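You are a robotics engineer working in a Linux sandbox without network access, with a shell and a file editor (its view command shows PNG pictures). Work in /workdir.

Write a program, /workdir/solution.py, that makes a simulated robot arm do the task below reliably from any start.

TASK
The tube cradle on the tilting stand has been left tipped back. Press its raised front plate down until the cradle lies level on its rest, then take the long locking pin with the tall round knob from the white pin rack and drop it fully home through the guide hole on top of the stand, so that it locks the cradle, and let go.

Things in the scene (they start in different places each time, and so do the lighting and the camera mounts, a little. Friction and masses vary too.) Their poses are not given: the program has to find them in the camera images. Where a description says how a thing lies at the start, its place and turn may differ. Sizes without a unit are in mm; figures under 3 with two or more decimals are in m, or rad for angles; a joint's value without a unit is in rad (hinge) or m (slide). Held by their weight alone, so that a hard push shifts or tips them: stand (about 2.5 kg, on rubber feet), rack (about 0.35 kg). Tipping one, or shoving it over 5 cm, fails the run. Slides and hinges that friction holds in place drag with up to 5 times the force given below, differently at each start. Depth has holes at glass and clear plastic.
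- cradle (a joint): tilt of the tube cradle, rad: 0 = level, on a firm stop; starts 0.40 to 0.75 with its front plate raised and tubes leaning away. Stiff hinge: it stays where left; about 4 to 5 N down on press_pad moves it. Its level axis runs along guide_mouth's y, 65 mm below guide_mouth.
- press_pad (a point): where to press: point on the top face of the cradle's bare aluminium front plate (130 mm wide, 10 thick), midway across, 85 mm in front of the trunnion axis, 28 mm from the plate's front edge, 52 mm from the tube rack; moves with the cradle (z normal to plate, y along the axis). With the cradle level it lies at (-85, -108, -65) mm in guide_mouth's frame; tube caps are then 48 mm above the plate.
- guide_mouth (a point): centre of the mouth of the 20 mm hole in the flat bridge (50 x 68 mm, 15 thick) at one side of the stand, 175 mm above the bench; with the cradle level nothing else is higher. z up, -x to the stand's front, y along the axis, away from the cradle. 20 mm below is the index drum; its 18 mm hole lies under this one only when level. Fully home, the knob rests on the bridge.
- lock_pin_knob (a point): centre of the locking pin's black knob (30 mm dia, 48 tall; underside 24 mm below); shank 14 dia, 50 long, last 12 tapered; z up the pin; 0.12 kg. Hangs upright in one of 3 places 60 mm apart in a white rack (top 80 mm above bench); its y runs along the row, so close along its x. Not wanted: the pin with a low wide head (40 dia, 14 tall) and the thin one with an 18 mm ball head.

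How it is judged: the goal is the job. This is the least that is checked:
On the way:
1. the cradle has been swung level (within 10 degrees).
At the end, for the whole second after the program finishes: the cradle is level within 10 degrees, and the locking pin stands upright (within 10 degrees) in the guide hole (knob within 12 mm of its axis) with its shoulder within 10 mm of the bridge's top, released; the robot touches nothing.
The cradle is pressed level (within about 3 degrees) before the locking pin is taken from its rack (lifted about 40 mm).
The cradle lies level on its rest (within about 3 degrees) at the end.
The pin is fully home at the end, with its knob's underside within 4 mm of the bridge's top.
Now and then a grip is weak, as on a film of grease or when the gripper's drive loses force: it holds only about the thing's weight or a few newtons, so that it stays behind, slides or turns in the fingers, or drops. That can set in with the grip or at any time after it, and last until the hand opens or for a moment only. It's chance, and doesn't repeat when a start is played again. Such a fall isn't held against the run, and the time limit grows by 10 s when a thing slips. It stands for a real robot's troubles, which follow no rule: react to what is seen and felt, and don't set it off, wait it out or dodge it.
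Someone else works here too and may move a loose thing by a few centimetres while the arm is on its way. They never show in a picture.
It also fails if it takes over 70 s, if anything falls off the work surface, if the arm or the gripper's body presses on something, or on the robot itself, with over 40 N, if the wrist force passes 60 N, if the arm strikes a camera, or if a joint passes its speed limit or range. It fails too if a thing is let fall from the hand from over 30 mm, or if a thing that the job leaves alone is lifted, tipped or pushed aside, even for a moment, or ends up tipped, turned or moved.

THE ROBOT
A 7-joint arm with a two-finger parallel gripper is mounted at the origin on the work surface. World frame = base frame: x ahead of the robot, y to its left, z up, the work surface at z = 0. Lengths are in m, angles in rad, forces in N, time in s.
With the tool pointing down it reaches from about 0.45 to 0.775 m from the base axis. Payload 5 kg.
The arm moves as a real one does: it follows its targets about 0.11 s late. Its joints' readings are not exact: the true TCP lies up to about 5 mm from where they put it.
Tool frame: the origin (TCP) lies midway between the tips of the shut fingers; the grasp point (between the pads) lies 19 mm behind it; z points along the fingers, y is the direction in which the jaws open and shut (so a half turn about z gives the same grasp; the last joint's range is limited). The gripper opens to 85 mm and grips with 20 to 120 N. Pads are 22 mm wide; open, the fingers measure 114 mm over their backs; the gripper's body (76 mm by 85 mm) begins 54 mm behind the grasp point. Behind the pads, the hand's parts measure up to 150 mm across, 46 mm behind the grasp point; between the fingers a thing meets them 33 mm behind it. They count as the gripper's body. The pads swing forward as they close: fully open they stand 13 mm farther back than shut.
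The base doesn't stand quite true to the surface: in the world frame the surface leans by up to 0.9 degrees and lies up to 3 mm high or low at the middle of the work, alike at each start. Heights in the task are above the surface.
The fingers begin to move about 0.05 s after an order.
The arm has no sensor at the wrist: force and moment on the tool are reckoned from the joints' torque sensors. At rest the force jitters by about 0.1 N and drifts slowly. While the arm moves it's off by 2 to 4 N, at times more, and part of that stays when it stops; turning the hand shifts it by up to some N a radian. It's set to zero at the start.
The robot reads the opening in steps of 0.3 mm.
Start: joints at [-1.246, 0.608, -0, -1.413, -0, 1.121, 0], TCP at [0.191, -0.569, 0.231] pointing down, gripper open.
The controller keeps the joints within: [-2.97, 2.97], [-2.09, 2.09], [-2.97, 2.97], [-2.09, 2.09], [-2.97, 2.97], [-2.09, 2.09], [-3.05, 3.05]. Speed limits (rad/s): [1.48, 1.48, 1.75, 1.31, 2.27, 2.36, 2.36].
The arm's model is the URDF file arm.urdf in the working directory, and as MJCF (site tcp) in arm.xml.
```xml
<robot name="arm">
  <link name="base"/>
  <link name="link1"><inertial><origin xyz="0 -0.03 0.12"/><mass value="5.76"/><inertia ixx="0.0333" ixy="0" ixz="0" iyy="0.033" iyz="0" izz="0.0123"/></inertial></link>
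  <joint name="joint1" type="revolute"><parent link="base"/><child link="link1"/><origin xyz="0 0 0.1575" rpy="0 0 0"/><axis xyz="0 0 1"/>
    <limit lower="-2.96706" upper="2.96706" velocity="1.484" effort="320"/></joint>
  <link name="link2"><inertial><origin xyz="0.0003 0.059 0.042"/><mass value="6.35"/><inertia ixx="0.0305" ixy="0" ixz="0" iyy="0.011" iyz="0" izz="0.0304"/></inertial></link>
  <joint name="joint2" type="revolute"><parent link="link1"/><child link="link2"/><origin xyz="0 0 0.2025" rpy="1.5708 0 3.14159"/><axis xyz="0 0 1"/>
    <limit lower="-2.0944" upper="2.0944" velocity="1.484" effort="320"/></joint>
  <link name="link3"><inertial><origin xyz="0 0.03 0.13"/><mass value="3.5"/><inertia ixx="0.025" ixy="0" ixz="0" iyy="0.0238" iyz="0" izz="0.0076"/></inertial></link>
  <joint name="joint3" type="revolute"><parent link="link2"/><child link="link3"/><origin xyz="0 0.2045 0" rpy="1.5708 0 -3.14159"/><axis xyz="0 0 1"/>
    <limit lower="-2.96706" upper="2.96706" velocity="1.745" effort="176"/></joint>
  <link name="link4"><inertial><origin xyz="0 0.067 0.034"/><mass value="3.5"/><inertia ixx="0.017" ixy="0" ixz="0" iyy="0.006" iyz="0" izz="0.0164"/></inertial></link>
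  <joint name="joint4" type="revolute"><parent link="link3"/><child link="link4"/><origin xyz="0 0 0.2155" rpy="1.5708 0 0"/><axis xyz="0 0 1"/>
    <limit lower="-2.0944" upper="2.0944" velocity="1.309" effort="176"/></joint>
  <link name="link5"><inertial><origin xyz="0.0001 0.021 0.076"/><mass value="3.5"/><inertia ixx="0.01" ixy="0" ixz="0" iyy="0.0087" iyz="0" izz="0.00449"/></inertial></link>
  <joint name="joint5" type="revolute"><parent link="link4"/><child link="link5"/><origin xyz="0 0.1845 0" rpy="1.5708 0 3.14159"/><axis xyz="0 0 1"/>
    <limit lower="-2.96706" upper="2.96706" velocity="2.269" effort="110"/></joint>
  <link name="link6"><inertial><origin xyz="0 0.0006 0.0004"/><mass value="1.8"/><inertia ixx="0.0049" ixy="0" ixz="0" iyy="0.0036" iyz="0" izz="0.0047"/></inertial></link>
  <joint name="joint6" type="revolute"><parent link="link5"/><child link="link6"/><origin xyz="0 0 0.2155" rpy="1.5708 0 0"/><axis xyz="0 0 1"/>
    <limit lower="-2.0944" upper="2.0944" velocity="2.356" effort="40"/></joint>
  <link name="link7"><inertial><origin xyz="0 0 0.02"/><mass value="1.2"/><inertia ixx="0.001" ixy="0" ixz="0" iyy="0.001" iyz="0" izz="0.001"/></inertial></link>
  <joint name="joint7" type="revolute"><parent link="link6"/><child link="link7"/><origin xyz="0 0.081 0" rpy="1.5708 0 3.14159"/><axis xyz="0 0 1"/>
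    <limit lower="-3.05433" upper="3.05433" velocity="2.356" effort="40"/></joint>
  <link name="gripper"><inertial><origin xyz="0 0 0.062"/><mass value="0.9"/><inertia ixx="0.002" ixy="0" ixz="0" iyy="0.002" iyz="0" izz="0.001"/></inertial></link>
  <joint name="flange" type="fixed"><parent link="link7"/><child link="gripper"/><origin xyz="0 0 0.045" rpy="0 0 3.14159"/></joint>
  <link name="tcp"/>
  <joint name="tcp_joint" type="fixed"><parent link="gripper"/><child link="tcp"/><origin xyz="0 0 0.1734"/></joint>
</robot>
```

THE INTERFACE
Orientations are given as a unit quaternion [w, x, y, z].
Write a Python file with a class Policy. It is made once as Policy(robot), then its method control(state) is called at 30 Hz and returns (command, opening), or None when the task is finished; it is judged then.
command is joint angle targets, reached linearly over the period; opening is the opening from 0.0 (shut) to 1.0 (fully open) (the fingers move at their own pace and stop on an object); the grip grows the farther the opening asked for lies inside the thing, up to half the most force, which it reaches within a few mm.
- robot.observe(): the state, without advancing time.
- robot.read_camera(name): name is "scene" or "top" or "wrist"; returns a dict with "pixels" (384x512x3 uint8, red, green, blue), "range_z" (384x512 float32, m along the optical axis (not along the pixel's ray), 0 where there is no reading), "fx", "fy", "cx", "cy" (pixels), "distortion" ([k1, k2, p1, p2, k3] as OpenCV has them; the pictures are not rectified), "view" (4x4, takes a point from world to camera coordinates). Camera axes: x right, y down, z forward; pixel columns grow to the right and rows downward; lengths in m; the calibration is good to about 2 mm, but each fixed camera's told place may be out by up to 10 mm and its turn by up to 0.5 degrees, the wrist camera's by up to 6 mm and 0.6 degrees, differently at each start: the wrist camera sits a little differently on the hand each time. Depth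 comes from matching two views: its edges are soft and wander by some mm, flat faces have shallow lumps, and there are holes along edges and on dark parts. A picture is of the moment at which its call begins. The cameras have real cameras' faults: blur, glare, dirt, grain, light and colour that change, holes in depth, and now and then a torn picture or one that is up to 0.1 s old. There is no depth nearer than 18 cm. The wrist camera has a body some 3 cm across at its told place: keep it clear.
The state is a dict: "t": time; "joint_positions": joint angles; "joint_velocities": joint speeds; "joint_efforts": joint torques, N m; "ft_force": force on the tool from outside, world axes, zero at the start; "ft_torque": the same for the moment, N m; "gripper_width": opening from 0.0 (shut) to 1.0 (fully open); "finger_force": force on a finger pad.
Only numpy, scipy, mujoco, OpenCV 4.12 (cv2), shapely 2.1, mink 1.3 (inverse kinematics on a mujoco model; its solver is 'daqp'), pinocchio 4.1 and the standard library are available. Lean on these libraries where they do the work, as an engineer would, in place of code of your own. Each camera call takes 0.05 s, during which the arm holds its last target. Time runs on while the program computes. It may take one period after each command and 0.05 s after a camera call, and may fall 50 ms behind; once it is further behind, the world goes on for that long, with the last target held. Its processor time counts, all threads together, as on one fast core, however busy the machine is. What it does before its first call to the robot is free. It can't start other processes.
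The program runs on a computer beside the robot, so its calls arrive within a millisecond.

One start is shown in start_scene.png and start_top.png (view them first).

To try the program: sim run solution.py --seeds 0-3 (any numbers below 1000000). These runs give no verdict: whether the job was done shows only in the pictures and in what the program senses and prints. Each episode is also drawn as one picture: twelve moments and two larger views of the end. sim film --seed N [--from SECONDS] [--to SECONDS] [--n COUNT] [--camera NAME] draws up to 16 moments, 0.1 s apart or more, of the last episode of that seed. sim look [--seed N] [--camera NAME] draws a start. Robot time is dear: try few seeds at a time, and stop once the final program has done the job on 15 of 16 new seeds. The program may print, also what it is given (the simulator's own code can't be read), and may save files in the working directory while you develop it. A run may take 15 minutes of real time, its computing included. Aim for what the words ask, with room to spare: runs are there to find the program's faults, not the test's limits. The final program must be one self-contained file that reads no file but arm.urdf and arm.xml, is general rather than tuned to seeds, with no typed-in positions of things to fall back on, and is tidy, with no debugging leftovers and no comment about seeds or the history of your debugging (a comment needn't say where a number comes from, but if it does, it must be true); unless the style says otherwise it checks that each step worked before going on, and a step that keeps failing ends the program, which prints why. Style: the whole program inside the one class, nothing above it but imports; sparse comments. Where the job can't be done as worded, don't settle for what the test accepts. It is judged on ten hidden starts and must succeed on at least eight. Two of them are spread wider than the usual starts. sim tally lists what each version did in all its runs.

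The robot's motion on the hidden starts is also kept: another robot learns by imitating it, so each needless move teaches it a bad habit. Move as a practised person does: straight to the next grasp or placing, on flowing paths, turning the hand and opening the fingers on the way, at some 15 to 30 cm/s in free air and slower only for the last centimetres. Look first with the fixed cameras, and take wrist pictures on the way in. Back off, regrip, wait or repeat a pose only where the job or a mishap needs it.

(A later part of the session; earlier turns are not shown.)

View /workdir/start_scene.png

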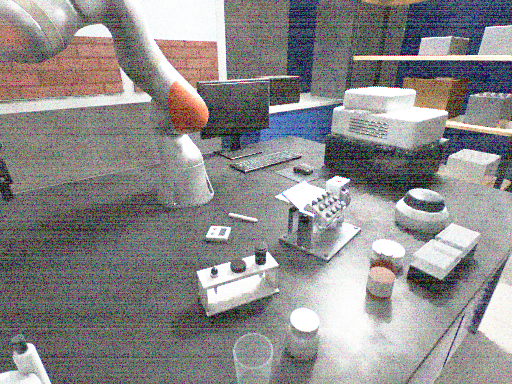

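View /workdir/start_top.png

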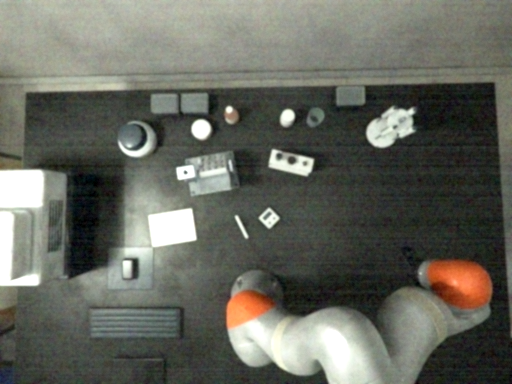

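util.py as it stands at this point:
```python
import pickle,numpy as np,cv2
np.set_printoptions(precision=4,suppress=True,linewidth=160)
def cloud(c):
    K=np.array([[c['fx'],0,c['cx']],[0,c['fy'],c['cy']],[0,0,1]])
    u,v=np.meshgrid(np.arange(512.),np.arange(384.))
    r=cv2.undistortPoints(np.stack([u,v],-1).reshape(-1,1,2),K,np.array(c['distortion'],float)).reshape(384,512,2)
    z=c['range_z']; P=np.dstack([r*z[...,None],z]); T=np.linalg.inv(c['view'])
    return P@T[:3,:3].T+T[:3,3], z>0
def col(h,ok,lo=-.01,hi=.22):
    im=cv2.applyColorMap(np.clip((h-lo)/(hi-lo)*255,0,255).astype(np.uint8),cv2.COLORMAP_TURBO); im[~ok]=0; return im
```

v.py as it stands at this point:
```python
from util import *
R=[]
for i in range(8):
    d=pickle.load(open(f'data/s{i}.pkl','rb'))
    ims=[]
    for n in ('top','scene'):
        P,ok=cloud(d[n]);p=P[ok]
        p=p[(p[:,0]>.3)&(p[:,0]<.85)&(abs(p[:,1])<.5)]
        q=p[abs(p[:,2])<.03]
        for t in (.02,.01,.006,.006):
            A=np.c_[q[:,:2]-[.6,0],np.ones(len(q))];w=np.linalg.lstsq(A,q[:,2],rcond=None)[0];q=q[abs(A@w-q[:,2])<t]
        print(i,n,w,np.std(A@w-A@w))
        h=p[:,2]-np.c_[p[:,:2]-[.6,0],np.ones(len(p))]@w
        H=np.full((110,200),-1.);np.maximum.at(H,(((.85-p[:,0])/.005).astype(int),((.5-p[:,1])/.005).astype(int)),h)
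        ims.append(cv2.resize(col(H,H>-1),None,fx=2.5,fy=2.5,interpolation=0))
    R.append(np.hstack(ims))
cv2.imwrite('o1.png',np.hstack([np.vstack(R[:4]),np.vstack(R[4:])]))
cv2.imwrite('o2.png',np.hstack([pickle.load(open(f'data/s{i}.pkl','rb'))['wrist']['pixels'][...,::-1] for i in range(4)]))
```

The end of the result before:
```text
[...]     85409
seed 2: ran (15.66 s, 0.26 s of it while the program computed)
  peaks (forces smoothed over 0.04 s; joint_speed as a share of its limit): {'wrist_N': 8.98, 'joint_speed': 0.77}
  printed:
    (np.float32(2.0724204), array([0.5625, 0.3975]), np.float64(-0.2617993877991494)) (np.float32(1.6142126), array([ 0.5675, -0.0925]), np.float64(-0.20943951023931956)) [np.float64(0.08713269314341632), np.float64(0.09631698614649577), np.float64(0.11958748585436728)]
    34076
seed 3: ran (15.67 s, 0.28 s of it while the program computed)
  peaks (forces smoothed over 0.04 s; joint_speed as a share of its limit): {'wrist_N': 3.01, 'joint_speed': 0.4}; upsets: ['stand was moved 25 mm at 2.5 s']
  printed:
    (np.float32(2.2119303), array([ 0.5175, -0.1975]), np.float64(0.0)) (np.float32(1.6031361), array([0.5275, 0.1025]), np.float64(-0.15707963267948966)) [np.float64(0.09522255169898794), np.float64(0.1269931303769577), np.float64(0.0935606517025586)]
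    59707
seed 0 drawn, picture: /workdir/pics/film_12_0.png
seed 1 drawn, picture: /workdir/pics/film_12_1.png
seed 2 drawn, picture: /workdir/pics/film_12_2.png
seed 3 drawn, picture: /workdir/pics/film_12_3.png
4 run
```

```bash
cd /workdir; cat > v.py <<'E'
from util import *
R=[];R2=[]
for i in (11198,85409,34076,59707):
    log,pics=pickle.load(open(f'data/run_{i}.pkl','rb'))
    p={t:c for t,c,_,_ in pics}
    R.append(np.hstack([p[t]['pixels'][...,::-1] for t in ('stand','rackhi','rack','hole')]))
    R2.append(np.hstack([col(cloud(p[t])[0][...,2],cloud(p[t])[1]) for t in ('stand','rackhi','rack','hole')]))
    if i==34076:
      for t,c,st,T in pics: print(t,st['t'],np.linalg.inv(c['view']@T)[:3,3],st['gripper_width'],st['ft_force'])
      for st,pp,T,q in log[::6][:45]: print(round(st['t'],2),pp,T[:3,3]-pp,st['ft_force'],round(st['gripper_width'],2))
cv2.imwrite('o1.png',np.vstack(R));cv2.imwrite('o2.png',np.vstack(R2))
E
python v.py
```

View /workdir/o1.png

View /workdir/o2.png

View /workdir/pics/film_12_3.png

```text
start 0.05 [ 0.0662 -0.0054 -0.1431] 1.0014754098360654 [-0.0183  0.0338 -0.056 ]
mv0 0.8583 [ 0.0662 -0.0054 -0.1431] 0.23728337236533953 [-2.2507 -1.4523 -0.1226]
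mv1 1.4083 [ 0.0662 -0.0054 -0.1431] 0.0 [-0.8063 -3.1199 -1.1926]
mv2 1.9583 [ 0.0662 -0.0054 -0.1431] 0.0 [ 0.9589 -2.2269  0.6262]
mv3 2.5083 [ 0.0662 -0.0054 -0.1431] 0.0 [ 1.4599  0.6366 -0.7254]
mv4 3.0583 [ 0.0662 -0.0054 -0.1431] 0.0 [ 0.0218  0.9372 -0.1855]
mv5 3.6083 [ 0.0662 -0.0054 -0.1431] 0.0 [ 1.655  -0.5935  1.4541]
stand 4.1583 [ 0.0662 -0.0054 -0.1431] 0.0 [ 0.8492 -0.7669  1.3231]
standlow 5.2083 [ 0.0662 -0.0054 -0.1431] 0.0 [0.3838 0.7764 0.7097]
rackhi 8.6583 [ 0.0662 -0.0054 -0.1431] 0.7013817330210772 [-0.2769 -0.5127 -0.7736]
rack 10.0083 [ 0.0662 -0.0054 -0.1431] 0.7013817330210772 [-0.9526 -1.2555  0.079 ]
holehi 13.2583 [ 0.0662 -0.0054 -0.1431] 0.7013817330210772 [-0.1639 -3.0205 -0.2316]
hole 14.3083 [ 0.0662 -0.0054 -0.1431] 0.7013817330210772 [ 0.5446 -0.7732  0.5035]
0.0 [ 0.1915 -0.5686  0.2313] [-0. -0. -0.] [0. 0. 0.] 1.0
0.56 [ 0.1958 -0.5669  0.2315] [-0.0038 -0.0015 -0.0001] [-0.9813 -0.8693  0.1374] 0.77
0.76 [ 0.2161 -0.5586  0.2322] [-0.0155 -0.0065 -0.0006] [-2.1074 -1.5722  0.5048] 0.42
1.01 [ 0.2587 -0.538   0.2339] [-0.0286 -0.0142 -0.0011] [-3.348  -3.199   0.0354] 0.0
1.21 [ 0.3225 -0.4986  0.2365] [-0.0451 -0.0289 -0.0019] [-1.9147 -1.2606 -0.2678] 0.0
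1.41 [ 0.3991 -0.4341  0.2401] [-0.0529 -0.0469 -0.0025] [-0.8063 -3.1199 -1.1926] 0.0
1.66 [ 0.4746 -0.3415  0.2443] [-0.0501 -0.0656 -0.003 ] [-1.4229 -4.2723 -1.2013] 0.0
1.86 [ 0.5337 -0.2251  0.249 ] [-0.0381 -0.0821 -0.0033] [ 2.467  -1.4192 -0.1277] 0.0
2.11 [ 0.5654 -0.0965  0.2539] [-0.016 -0.08  -0.003] [-1.5615 -7.5308 -1.0071] 0.0
2.31 [0.5675 0.0285 0.2585] [ 0.0016 -0.0853 -0.0031] [1.255  0.5457 0.0861] 0.0
2.51 [0.5468 0.136  0.2625] [ 0.0164 -0.0723 -0.0028] [ 1.4599  0.6366 -0.7254] 0.0
2.76 [0.5156 0.2176 0.2658] [ 0.022  -0.0533 -0.0022] [ 0.9576  0.9868 -1.5069] 0.0
2.96 [0.4861 0.2717 0.2681] [ 0.0202 -0.0354 -0.0015] [-0.2698  0.884  -0.8279] 0.0
3.21 [0.4664 0.3014 0.2694] [ 0.0111 -0.0162 -0.0007] [ 0.8884 -1.3499 -0.1976] 0.0
3.41 [0.4582 0.3126 0.2699] [ 0.005  -0.0067 -0.0003] [0.2711 1.084  0.1246] 0.0
3.61 [0.4573 0.3139 0.27  ] [ 0.0005 -0.0007 -0.    ] [ 1.655  -0.5935  1.4541] 0.0
3.86 [0.4573 0.3139 0.27  ] [ 0. -0. -0.] [ 0.886  -0.8087  1.1613] 0.0
4.06 [0.4573 0.3139 0.27  ] [ 0.  0. -0.] [ 0.9487 -0.7587  1.2552] 0.0
4.31 [0.4573 0.3139 0.2675] [0.     0.     0.0025] [ 1.2555 -0.7067  1.558 ] 0.0
4.51 [0.4573 0.3139 0.2472] [0.0001 0.0001 0.015 ] [-1.4722  1.0315  2.5238] 0.0
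4.71 [0.4573 0.3139 0.2246] [0.     0.     0.0146] [1.8854 0.5019 0.5967] 0.0
4.91 [0.4573 0.3139 0.22  ] [-0.0001 -0.      0.0022] [ 0.0814  0.2881 -0.295 ] 0.0
5.11 [0.4573 0.3139 0.22  ] [-0.     -0.      0.0001] [0.6297 0.8739 0.3256] 0.0
5.36 [0.4573 0.3139 0.2225] [-0.     -0.     -0.0025] [-0.1522  0.857   0.7751] 0.0
5.56 [0.4573 0.3139 0.2428] [-0.0001 -0.0001 -0.0151] [-0.5712  1.2055 -0.6724] 0.0
5.76 [0.4573 0.3139 0.2654] [ 0.      0.     -0.0146] [-0.326   0.4577  0.2711] 0.0
5.96 [0.4589 0.3119 0.2699] [-0.0013  0.0018 -0.0021] [-0.1395  1.4721  0.0794] 0.24
6.16 [0.4662 0.3024 0.2696] [-0.0055  0.0072  0.0002] [-0.4109  1.8874  0.0718] 0.59
6.36 [0.4807 0.2823 0.2689] [-0.0105  0.0148  0.0005] [-1.8774  1.4026 -1.5223] 0.7
6.56 [0.5012 0.2502 0.2679] [-0.0143  0.023   0.0007] [-1.5688  1.2421 -0.6576] 0.7
6.76 [0.5241 0.2074 0.2666] [-0.0157  0.0303  0.0009] [ 0.4753  0.4324 -0.9507] 0.7
6.96 [0.5454 0.1568 0.2651] [-0.0143  0.0354  0.001 ] [-0.7331  1.0015 -0.0292] 0.7
7.16 [0.5619 0.1035 0.2636] [-0.0108  0.0368  0.001 ] [-0.5554  0.2421  0.3259] 0.7
7.36 [0.5724 0.0537 0.2623] [-0.0066  0.034   0.0009] [1.045  0.8268 0.2736] 0.7
7.56 [0.5776 0.0128 0.2612] [-0.0032  0.0275  0.0007] [-0.6038 -0.4292  0.5941] 0.7
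7.76 [ 0.5795 -0.0153  0.2605] [-0.0011  0.0185  0.0005] [-2.5533 -0.939   0.7499] 0.7
7.96 [ 0.5799 -0.0299  0.2601] [-0.0002  0.0092  0.0002] [-1.5068 -0.861   1.2218] 0.7
8.16 [ 0.58   -0.0337  0.26  ] [-0.      0.0022  0.0001] [-1.0822 -1.1906 -0.2298] 0.7
8.36 [ 0.58   -0.0338  0.26  ] [-0.      0.0001  0.    ] [-1.0071 -0.3687 -0.8555] 0.7
8.56 [ 0.58   -0.0338  0.26  ] [-0. -0. -0.] [-0.2788 -0.48   -0.7902] 0.7
8.81 [ 0.58   -0.0338  0.2583] [ 0.     -0.      0.0017] [ 0.1337 -1.0302 -0.3483] 0.7
9.01 [ 0.58   -0.0338  0.2411] [ 0.0001 -0.      0.0132] [-0.8944 -1.7163  2.0908] 0.7
9.21 [ 0.58   -0.0338  0.2094] [ 0.0002 -0.      0.0222] [-0.6457 -1.7256  0.4816] 0.7
9.41 [ 0.58   -0.0338  0.181 ] [0.0001 0.     0.0186] [-0.4479 -2.164   0.9271] 0.7
9.61 [ 0.58   -0.0338  0.1702] [-0.      0.      0.0062] [ 0.3823 -0.6704  0.7748] 0.7
```

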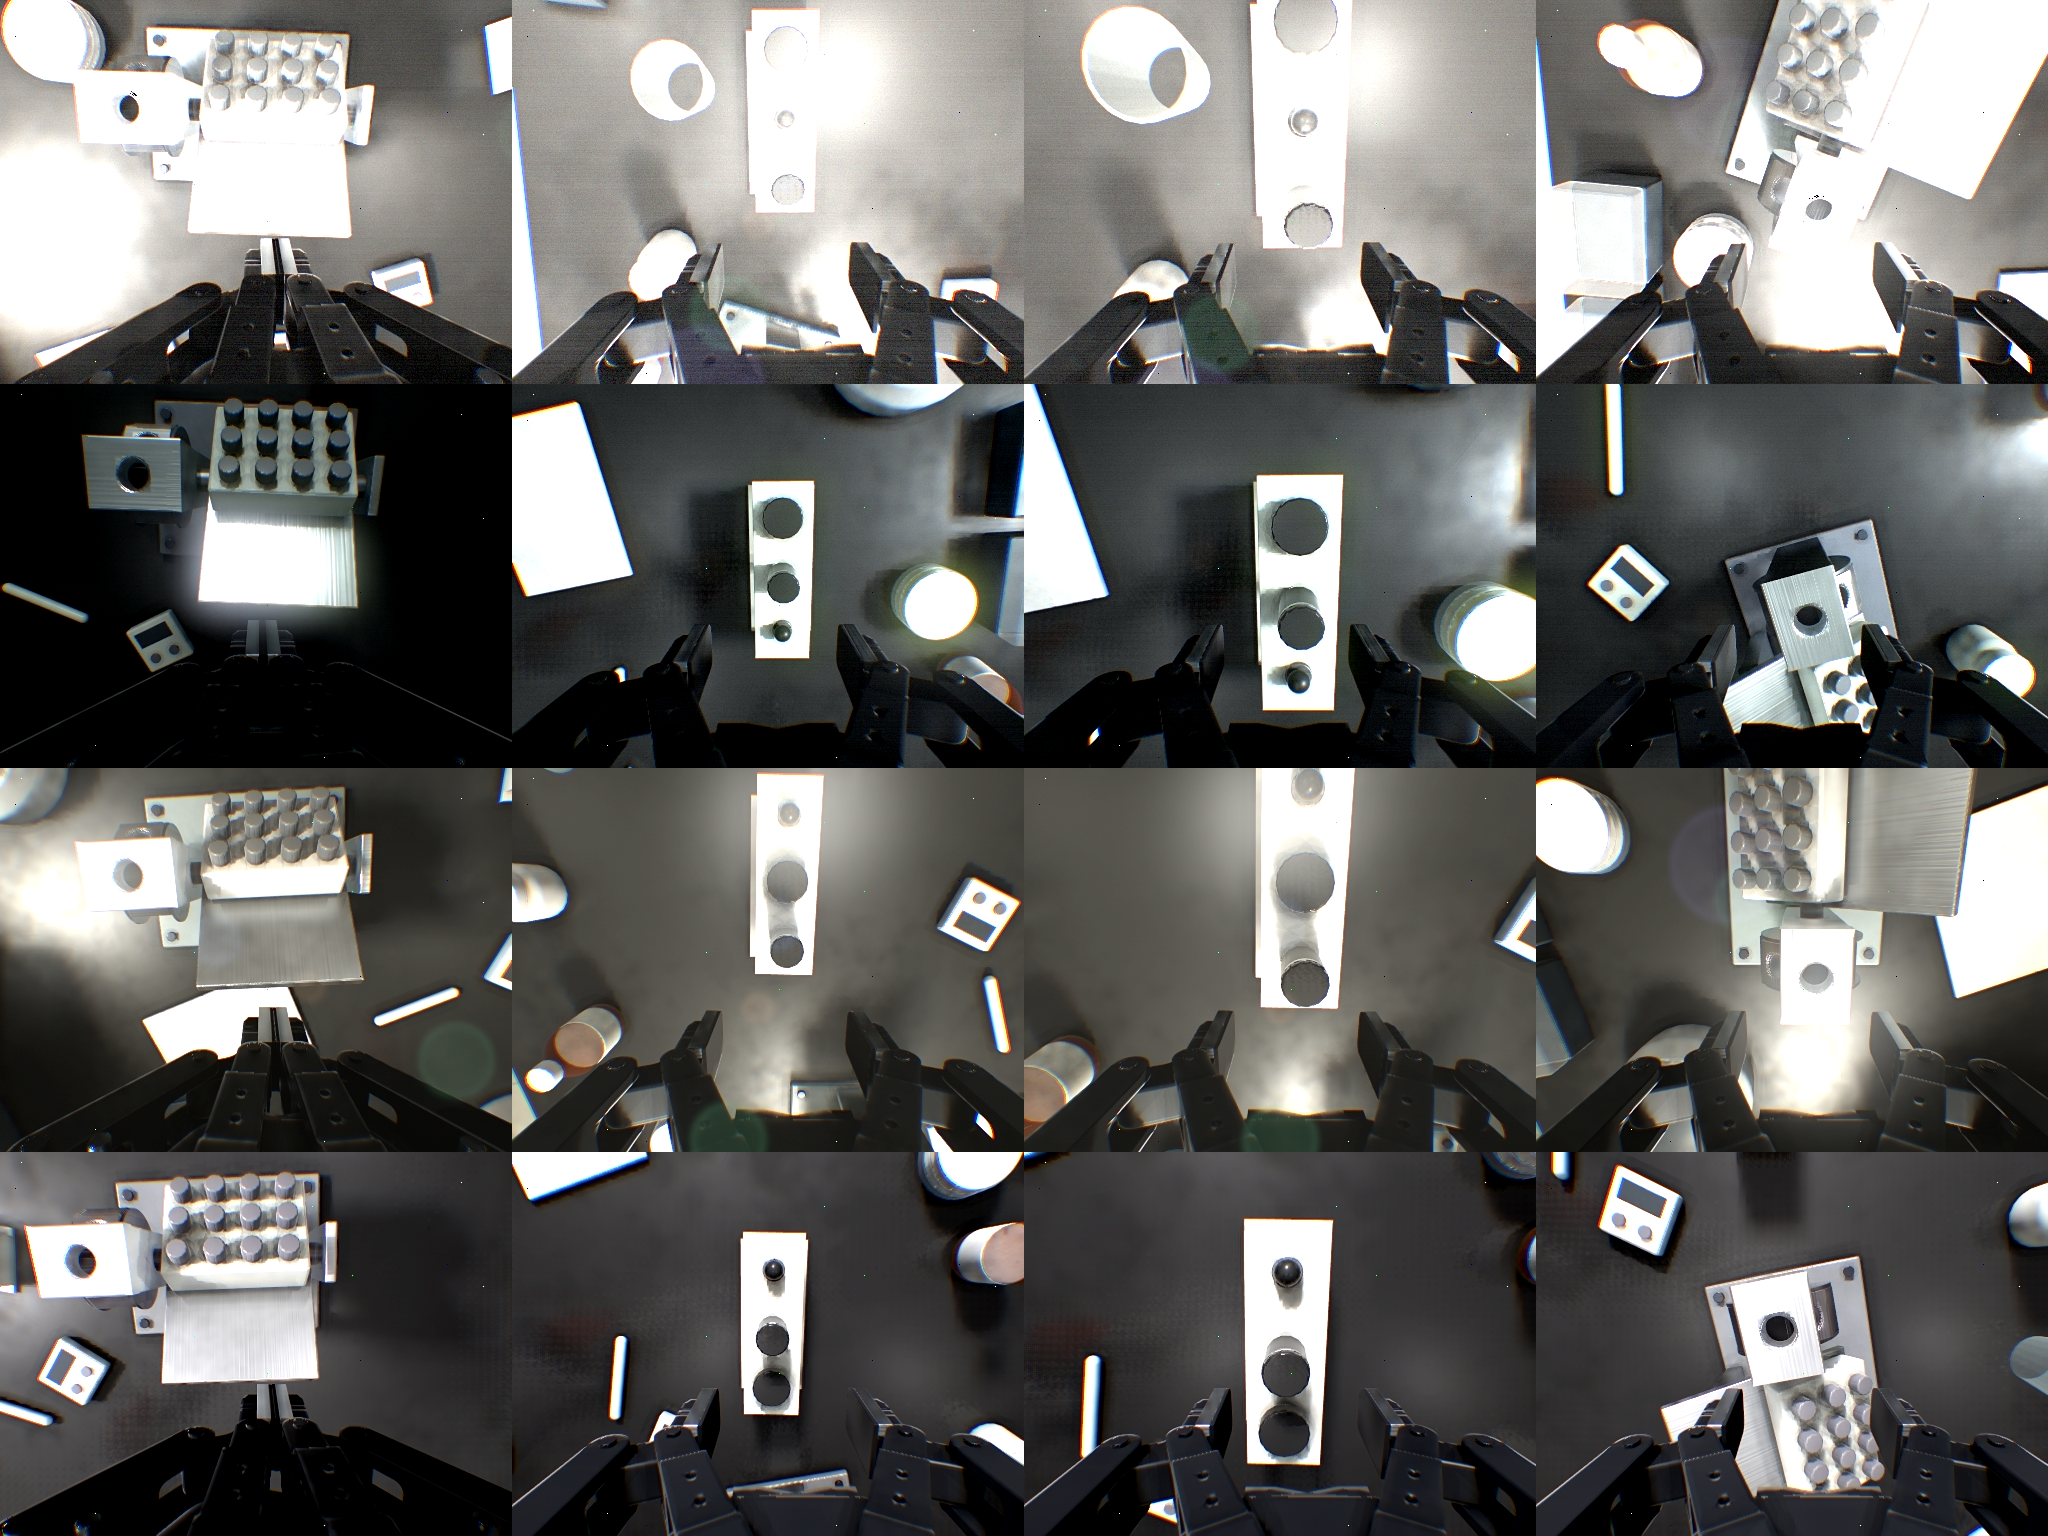

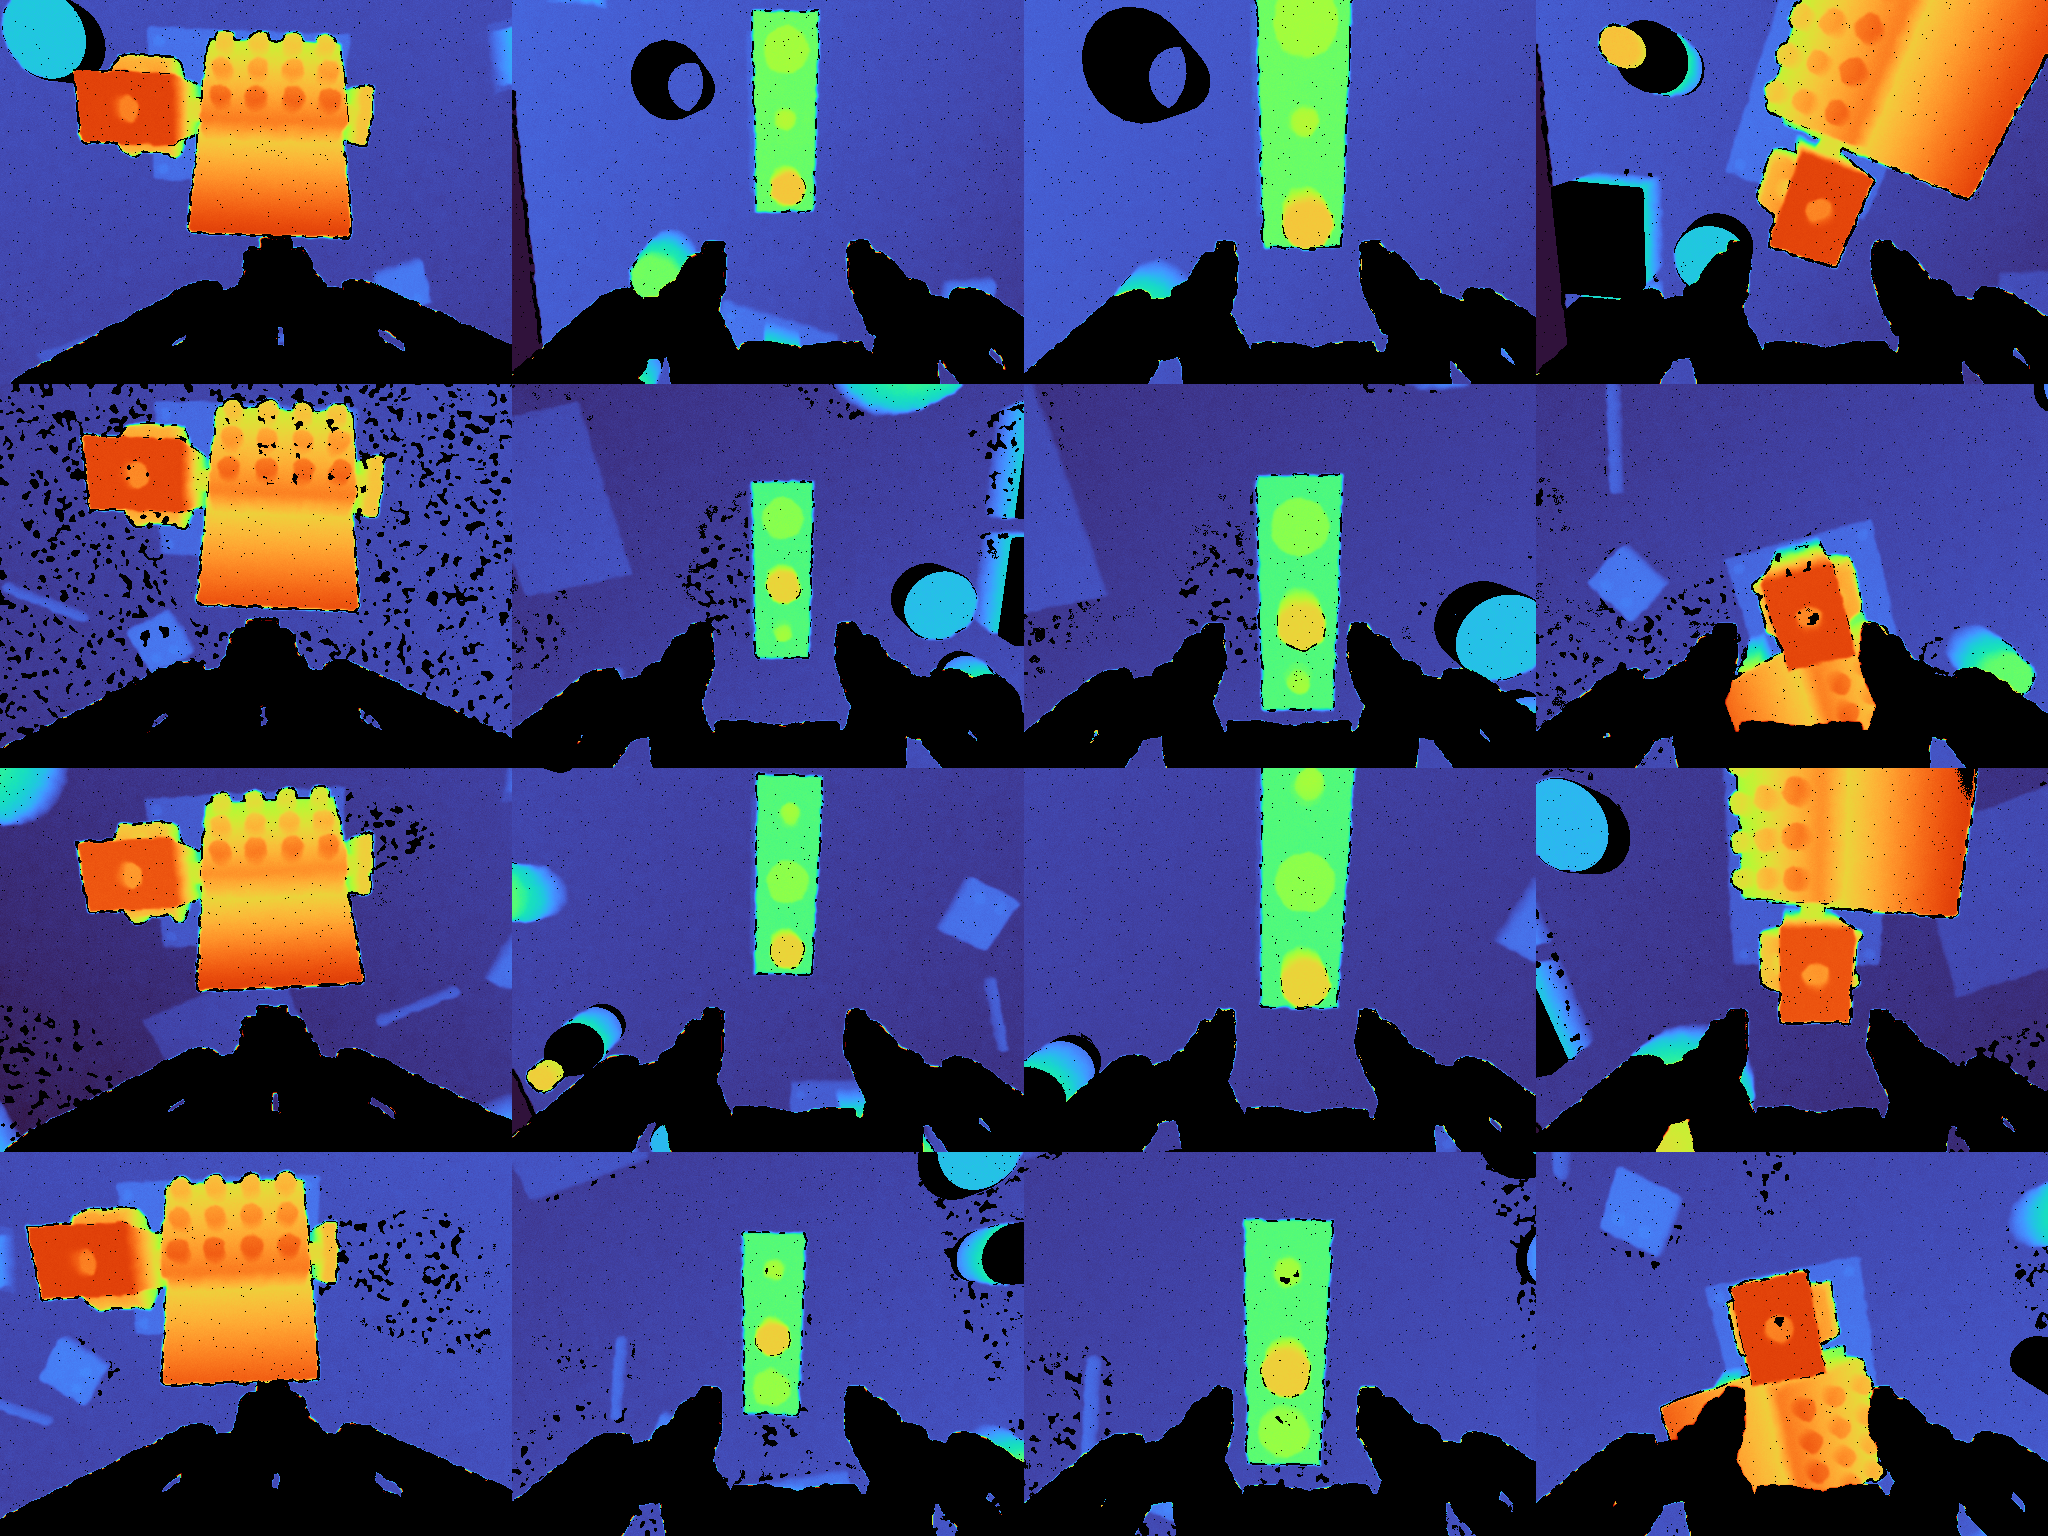

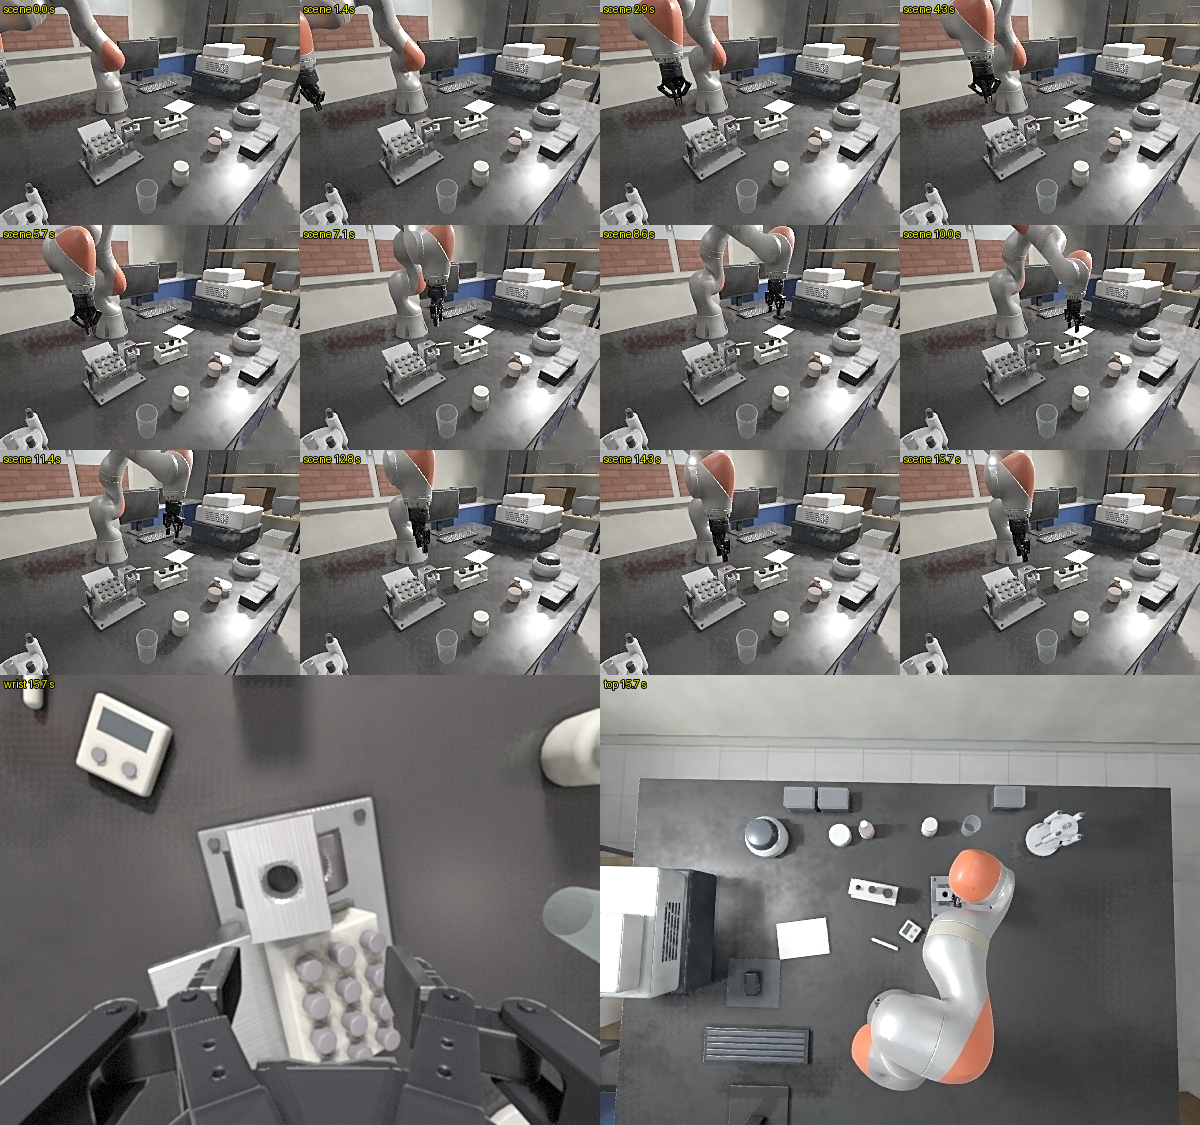

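```bash
cd /workdir; cat > v.py <<'E'
from util import *
R=[]
for i in range(8):
    c=pickle.load(open(f'data/s{i}.pkl','rb'))['wrist']
    im=c['pixels'][...,::-1].copy(); im=(255*(im/255.)**.6).astype(np.uint8)
    m=(c['range_z']<.25).astype(np.uint8)
    f=lambda a,i:cv2.resize(np.hstack([a[225:305,130:200],a[225:305,345:415]]),None,fx=3.6,fy=3.6,interpolation=i)
    a=f(im,1); mm=f(m,0); a[cv2.morphologyEx(mm,cv2.MORPH_GRADIENT,np.ones((2,2)))>0]=(0,0,255); R.append(a)
top=np.vstack([np.hstack(R[:4]),np.hstack(R[4:])])
R=[]
for i in (11198,85409,34076,59707):
    log,pics=pickle.load(open(f'data/run_{i}.pkl','rb'))
    p={t:c for t,c,_,_ in pics}; r=[]
    for t,h in (('stand',.175),('hole',.175),('rack',.128)):
        c=p[t];P,ok=cloud(c); z=P[...,2]
        m=(ok&(abs(z-h)<.012)).astype(np.uint8); n,l,s,ce=cv2.connectedComponentsWithStats(cv2.erode(m,np.ones((7,7))))
        k=min([k for k in range(1,n) if s[k,4]>500],key=lambda k:np.hypot(ce[k][0]-(120 if t=='stand' else 275),ce[k][1]-(100 if t=='stand' else 220)))
        z0=np.median(z[l==k]); u,v=ce[k].astype(int)
        sl=np.s_[max(v-70,0):max(v-70,0)+140,max(u-70,0):max(u-70,0)+140]
        a=cv2.resize(c['pixels'][sl][...,::-1],None,fx=2.4,fy=2.4); b=cv2.resize(col(z-z0,ok,-.012,.004)[sl],None,fx=2.4,fy=2.4,interpolation=0)
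        mm=cv2.resize((ok&(z>z0-.003))[sl].astype(np.uint8),None,fx=2.4,fy=2.4,interpolation=0);a[cv2.morphologyEx(mm,cv2.MORPH_GRADIENT,np.ones((2,2)))>0]=(0,0,255)
        r+=[a,b]
        m=(ok&(abs(z-z0)<.003)&(cv2.dilate((l==k).astype(np.uint8),np.ones((13,13)))>0))
        print(i,t,round(z0,4),np.median(z[ok&(z<.03)]).round(4),cv2.minAreaRect(P[m][:,:2].astype(np.float32)*1000))
    R.append(np.hstack(r))
cv2.imwrite('o1.png',np.vstack([top]+R))
E
python v.py
```

View /workdir/o1.png

```text
11198 stand 0.1833 0.0074 ((685.0619506835938, 188.45333862304688), (69.61800384521484, 50.47653579711914), 76.03453826904297)
11198 hole 0.1827 0.0091 ((686.46923828125, 191.77481079101562), (68.85002136230469, 49.904388427734375), 76.40596771240234)
11198 rack 0.138 0.0105 ((666.9454956054688, -224.0305938720703), (28.194406509399414, 28.67243003845215), 15.460176467895508)
85409 stand 0.1815 0.0071 ((561.7318725585938, -40.427757263183594), (49.80995178222656, 69.37904357910156), 11.99666690826416)
85409 hole 0.1817 0.0054 ((560.8780517578125, -45.98320007324219), (50.02180862426758, 69.93312072753906), 13.069589614868164)
85409 rack 0.1323 0.0036 ((603.052490234375, 312.50726318359375), (29.329574584960938, 27.2456111907959), 86.79169464111328)
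34076 stand 0.1762 0.0013 ((550.6031494140625, 394.5700378417969), (69.484619140625, 49.47762680053711), 77.64854431152344)
34076 hole 0.1768 0.0021 ((553.9938354492188, 398.6130065917969), (68.06959533691406, 49.24900817871094), 76.53942108154297)
34076 rack 0.1325 0.0043 ((571.26220703125, -36.04051971435547), (28.14767074584961, 27.90378761291504), 32.56254196166992)
59707 stand 0.184 0.0095 ((505.7671813964844, -172.71673583984375), (49.766273498535156, 69.49928283691406), 2.6076316833496094)
59707 hole 0.1839 0.0084 ((504.7403259277344, -172.55099487304688), (49.706295013427734, 68.47781372070312), 1.8945192098617554)
59707 rack 0.1346 0.0061 ((523.5947265625, 104.19613647460938), (29.563459396362305, 26.877605438232422), 82.09542083740234)
```

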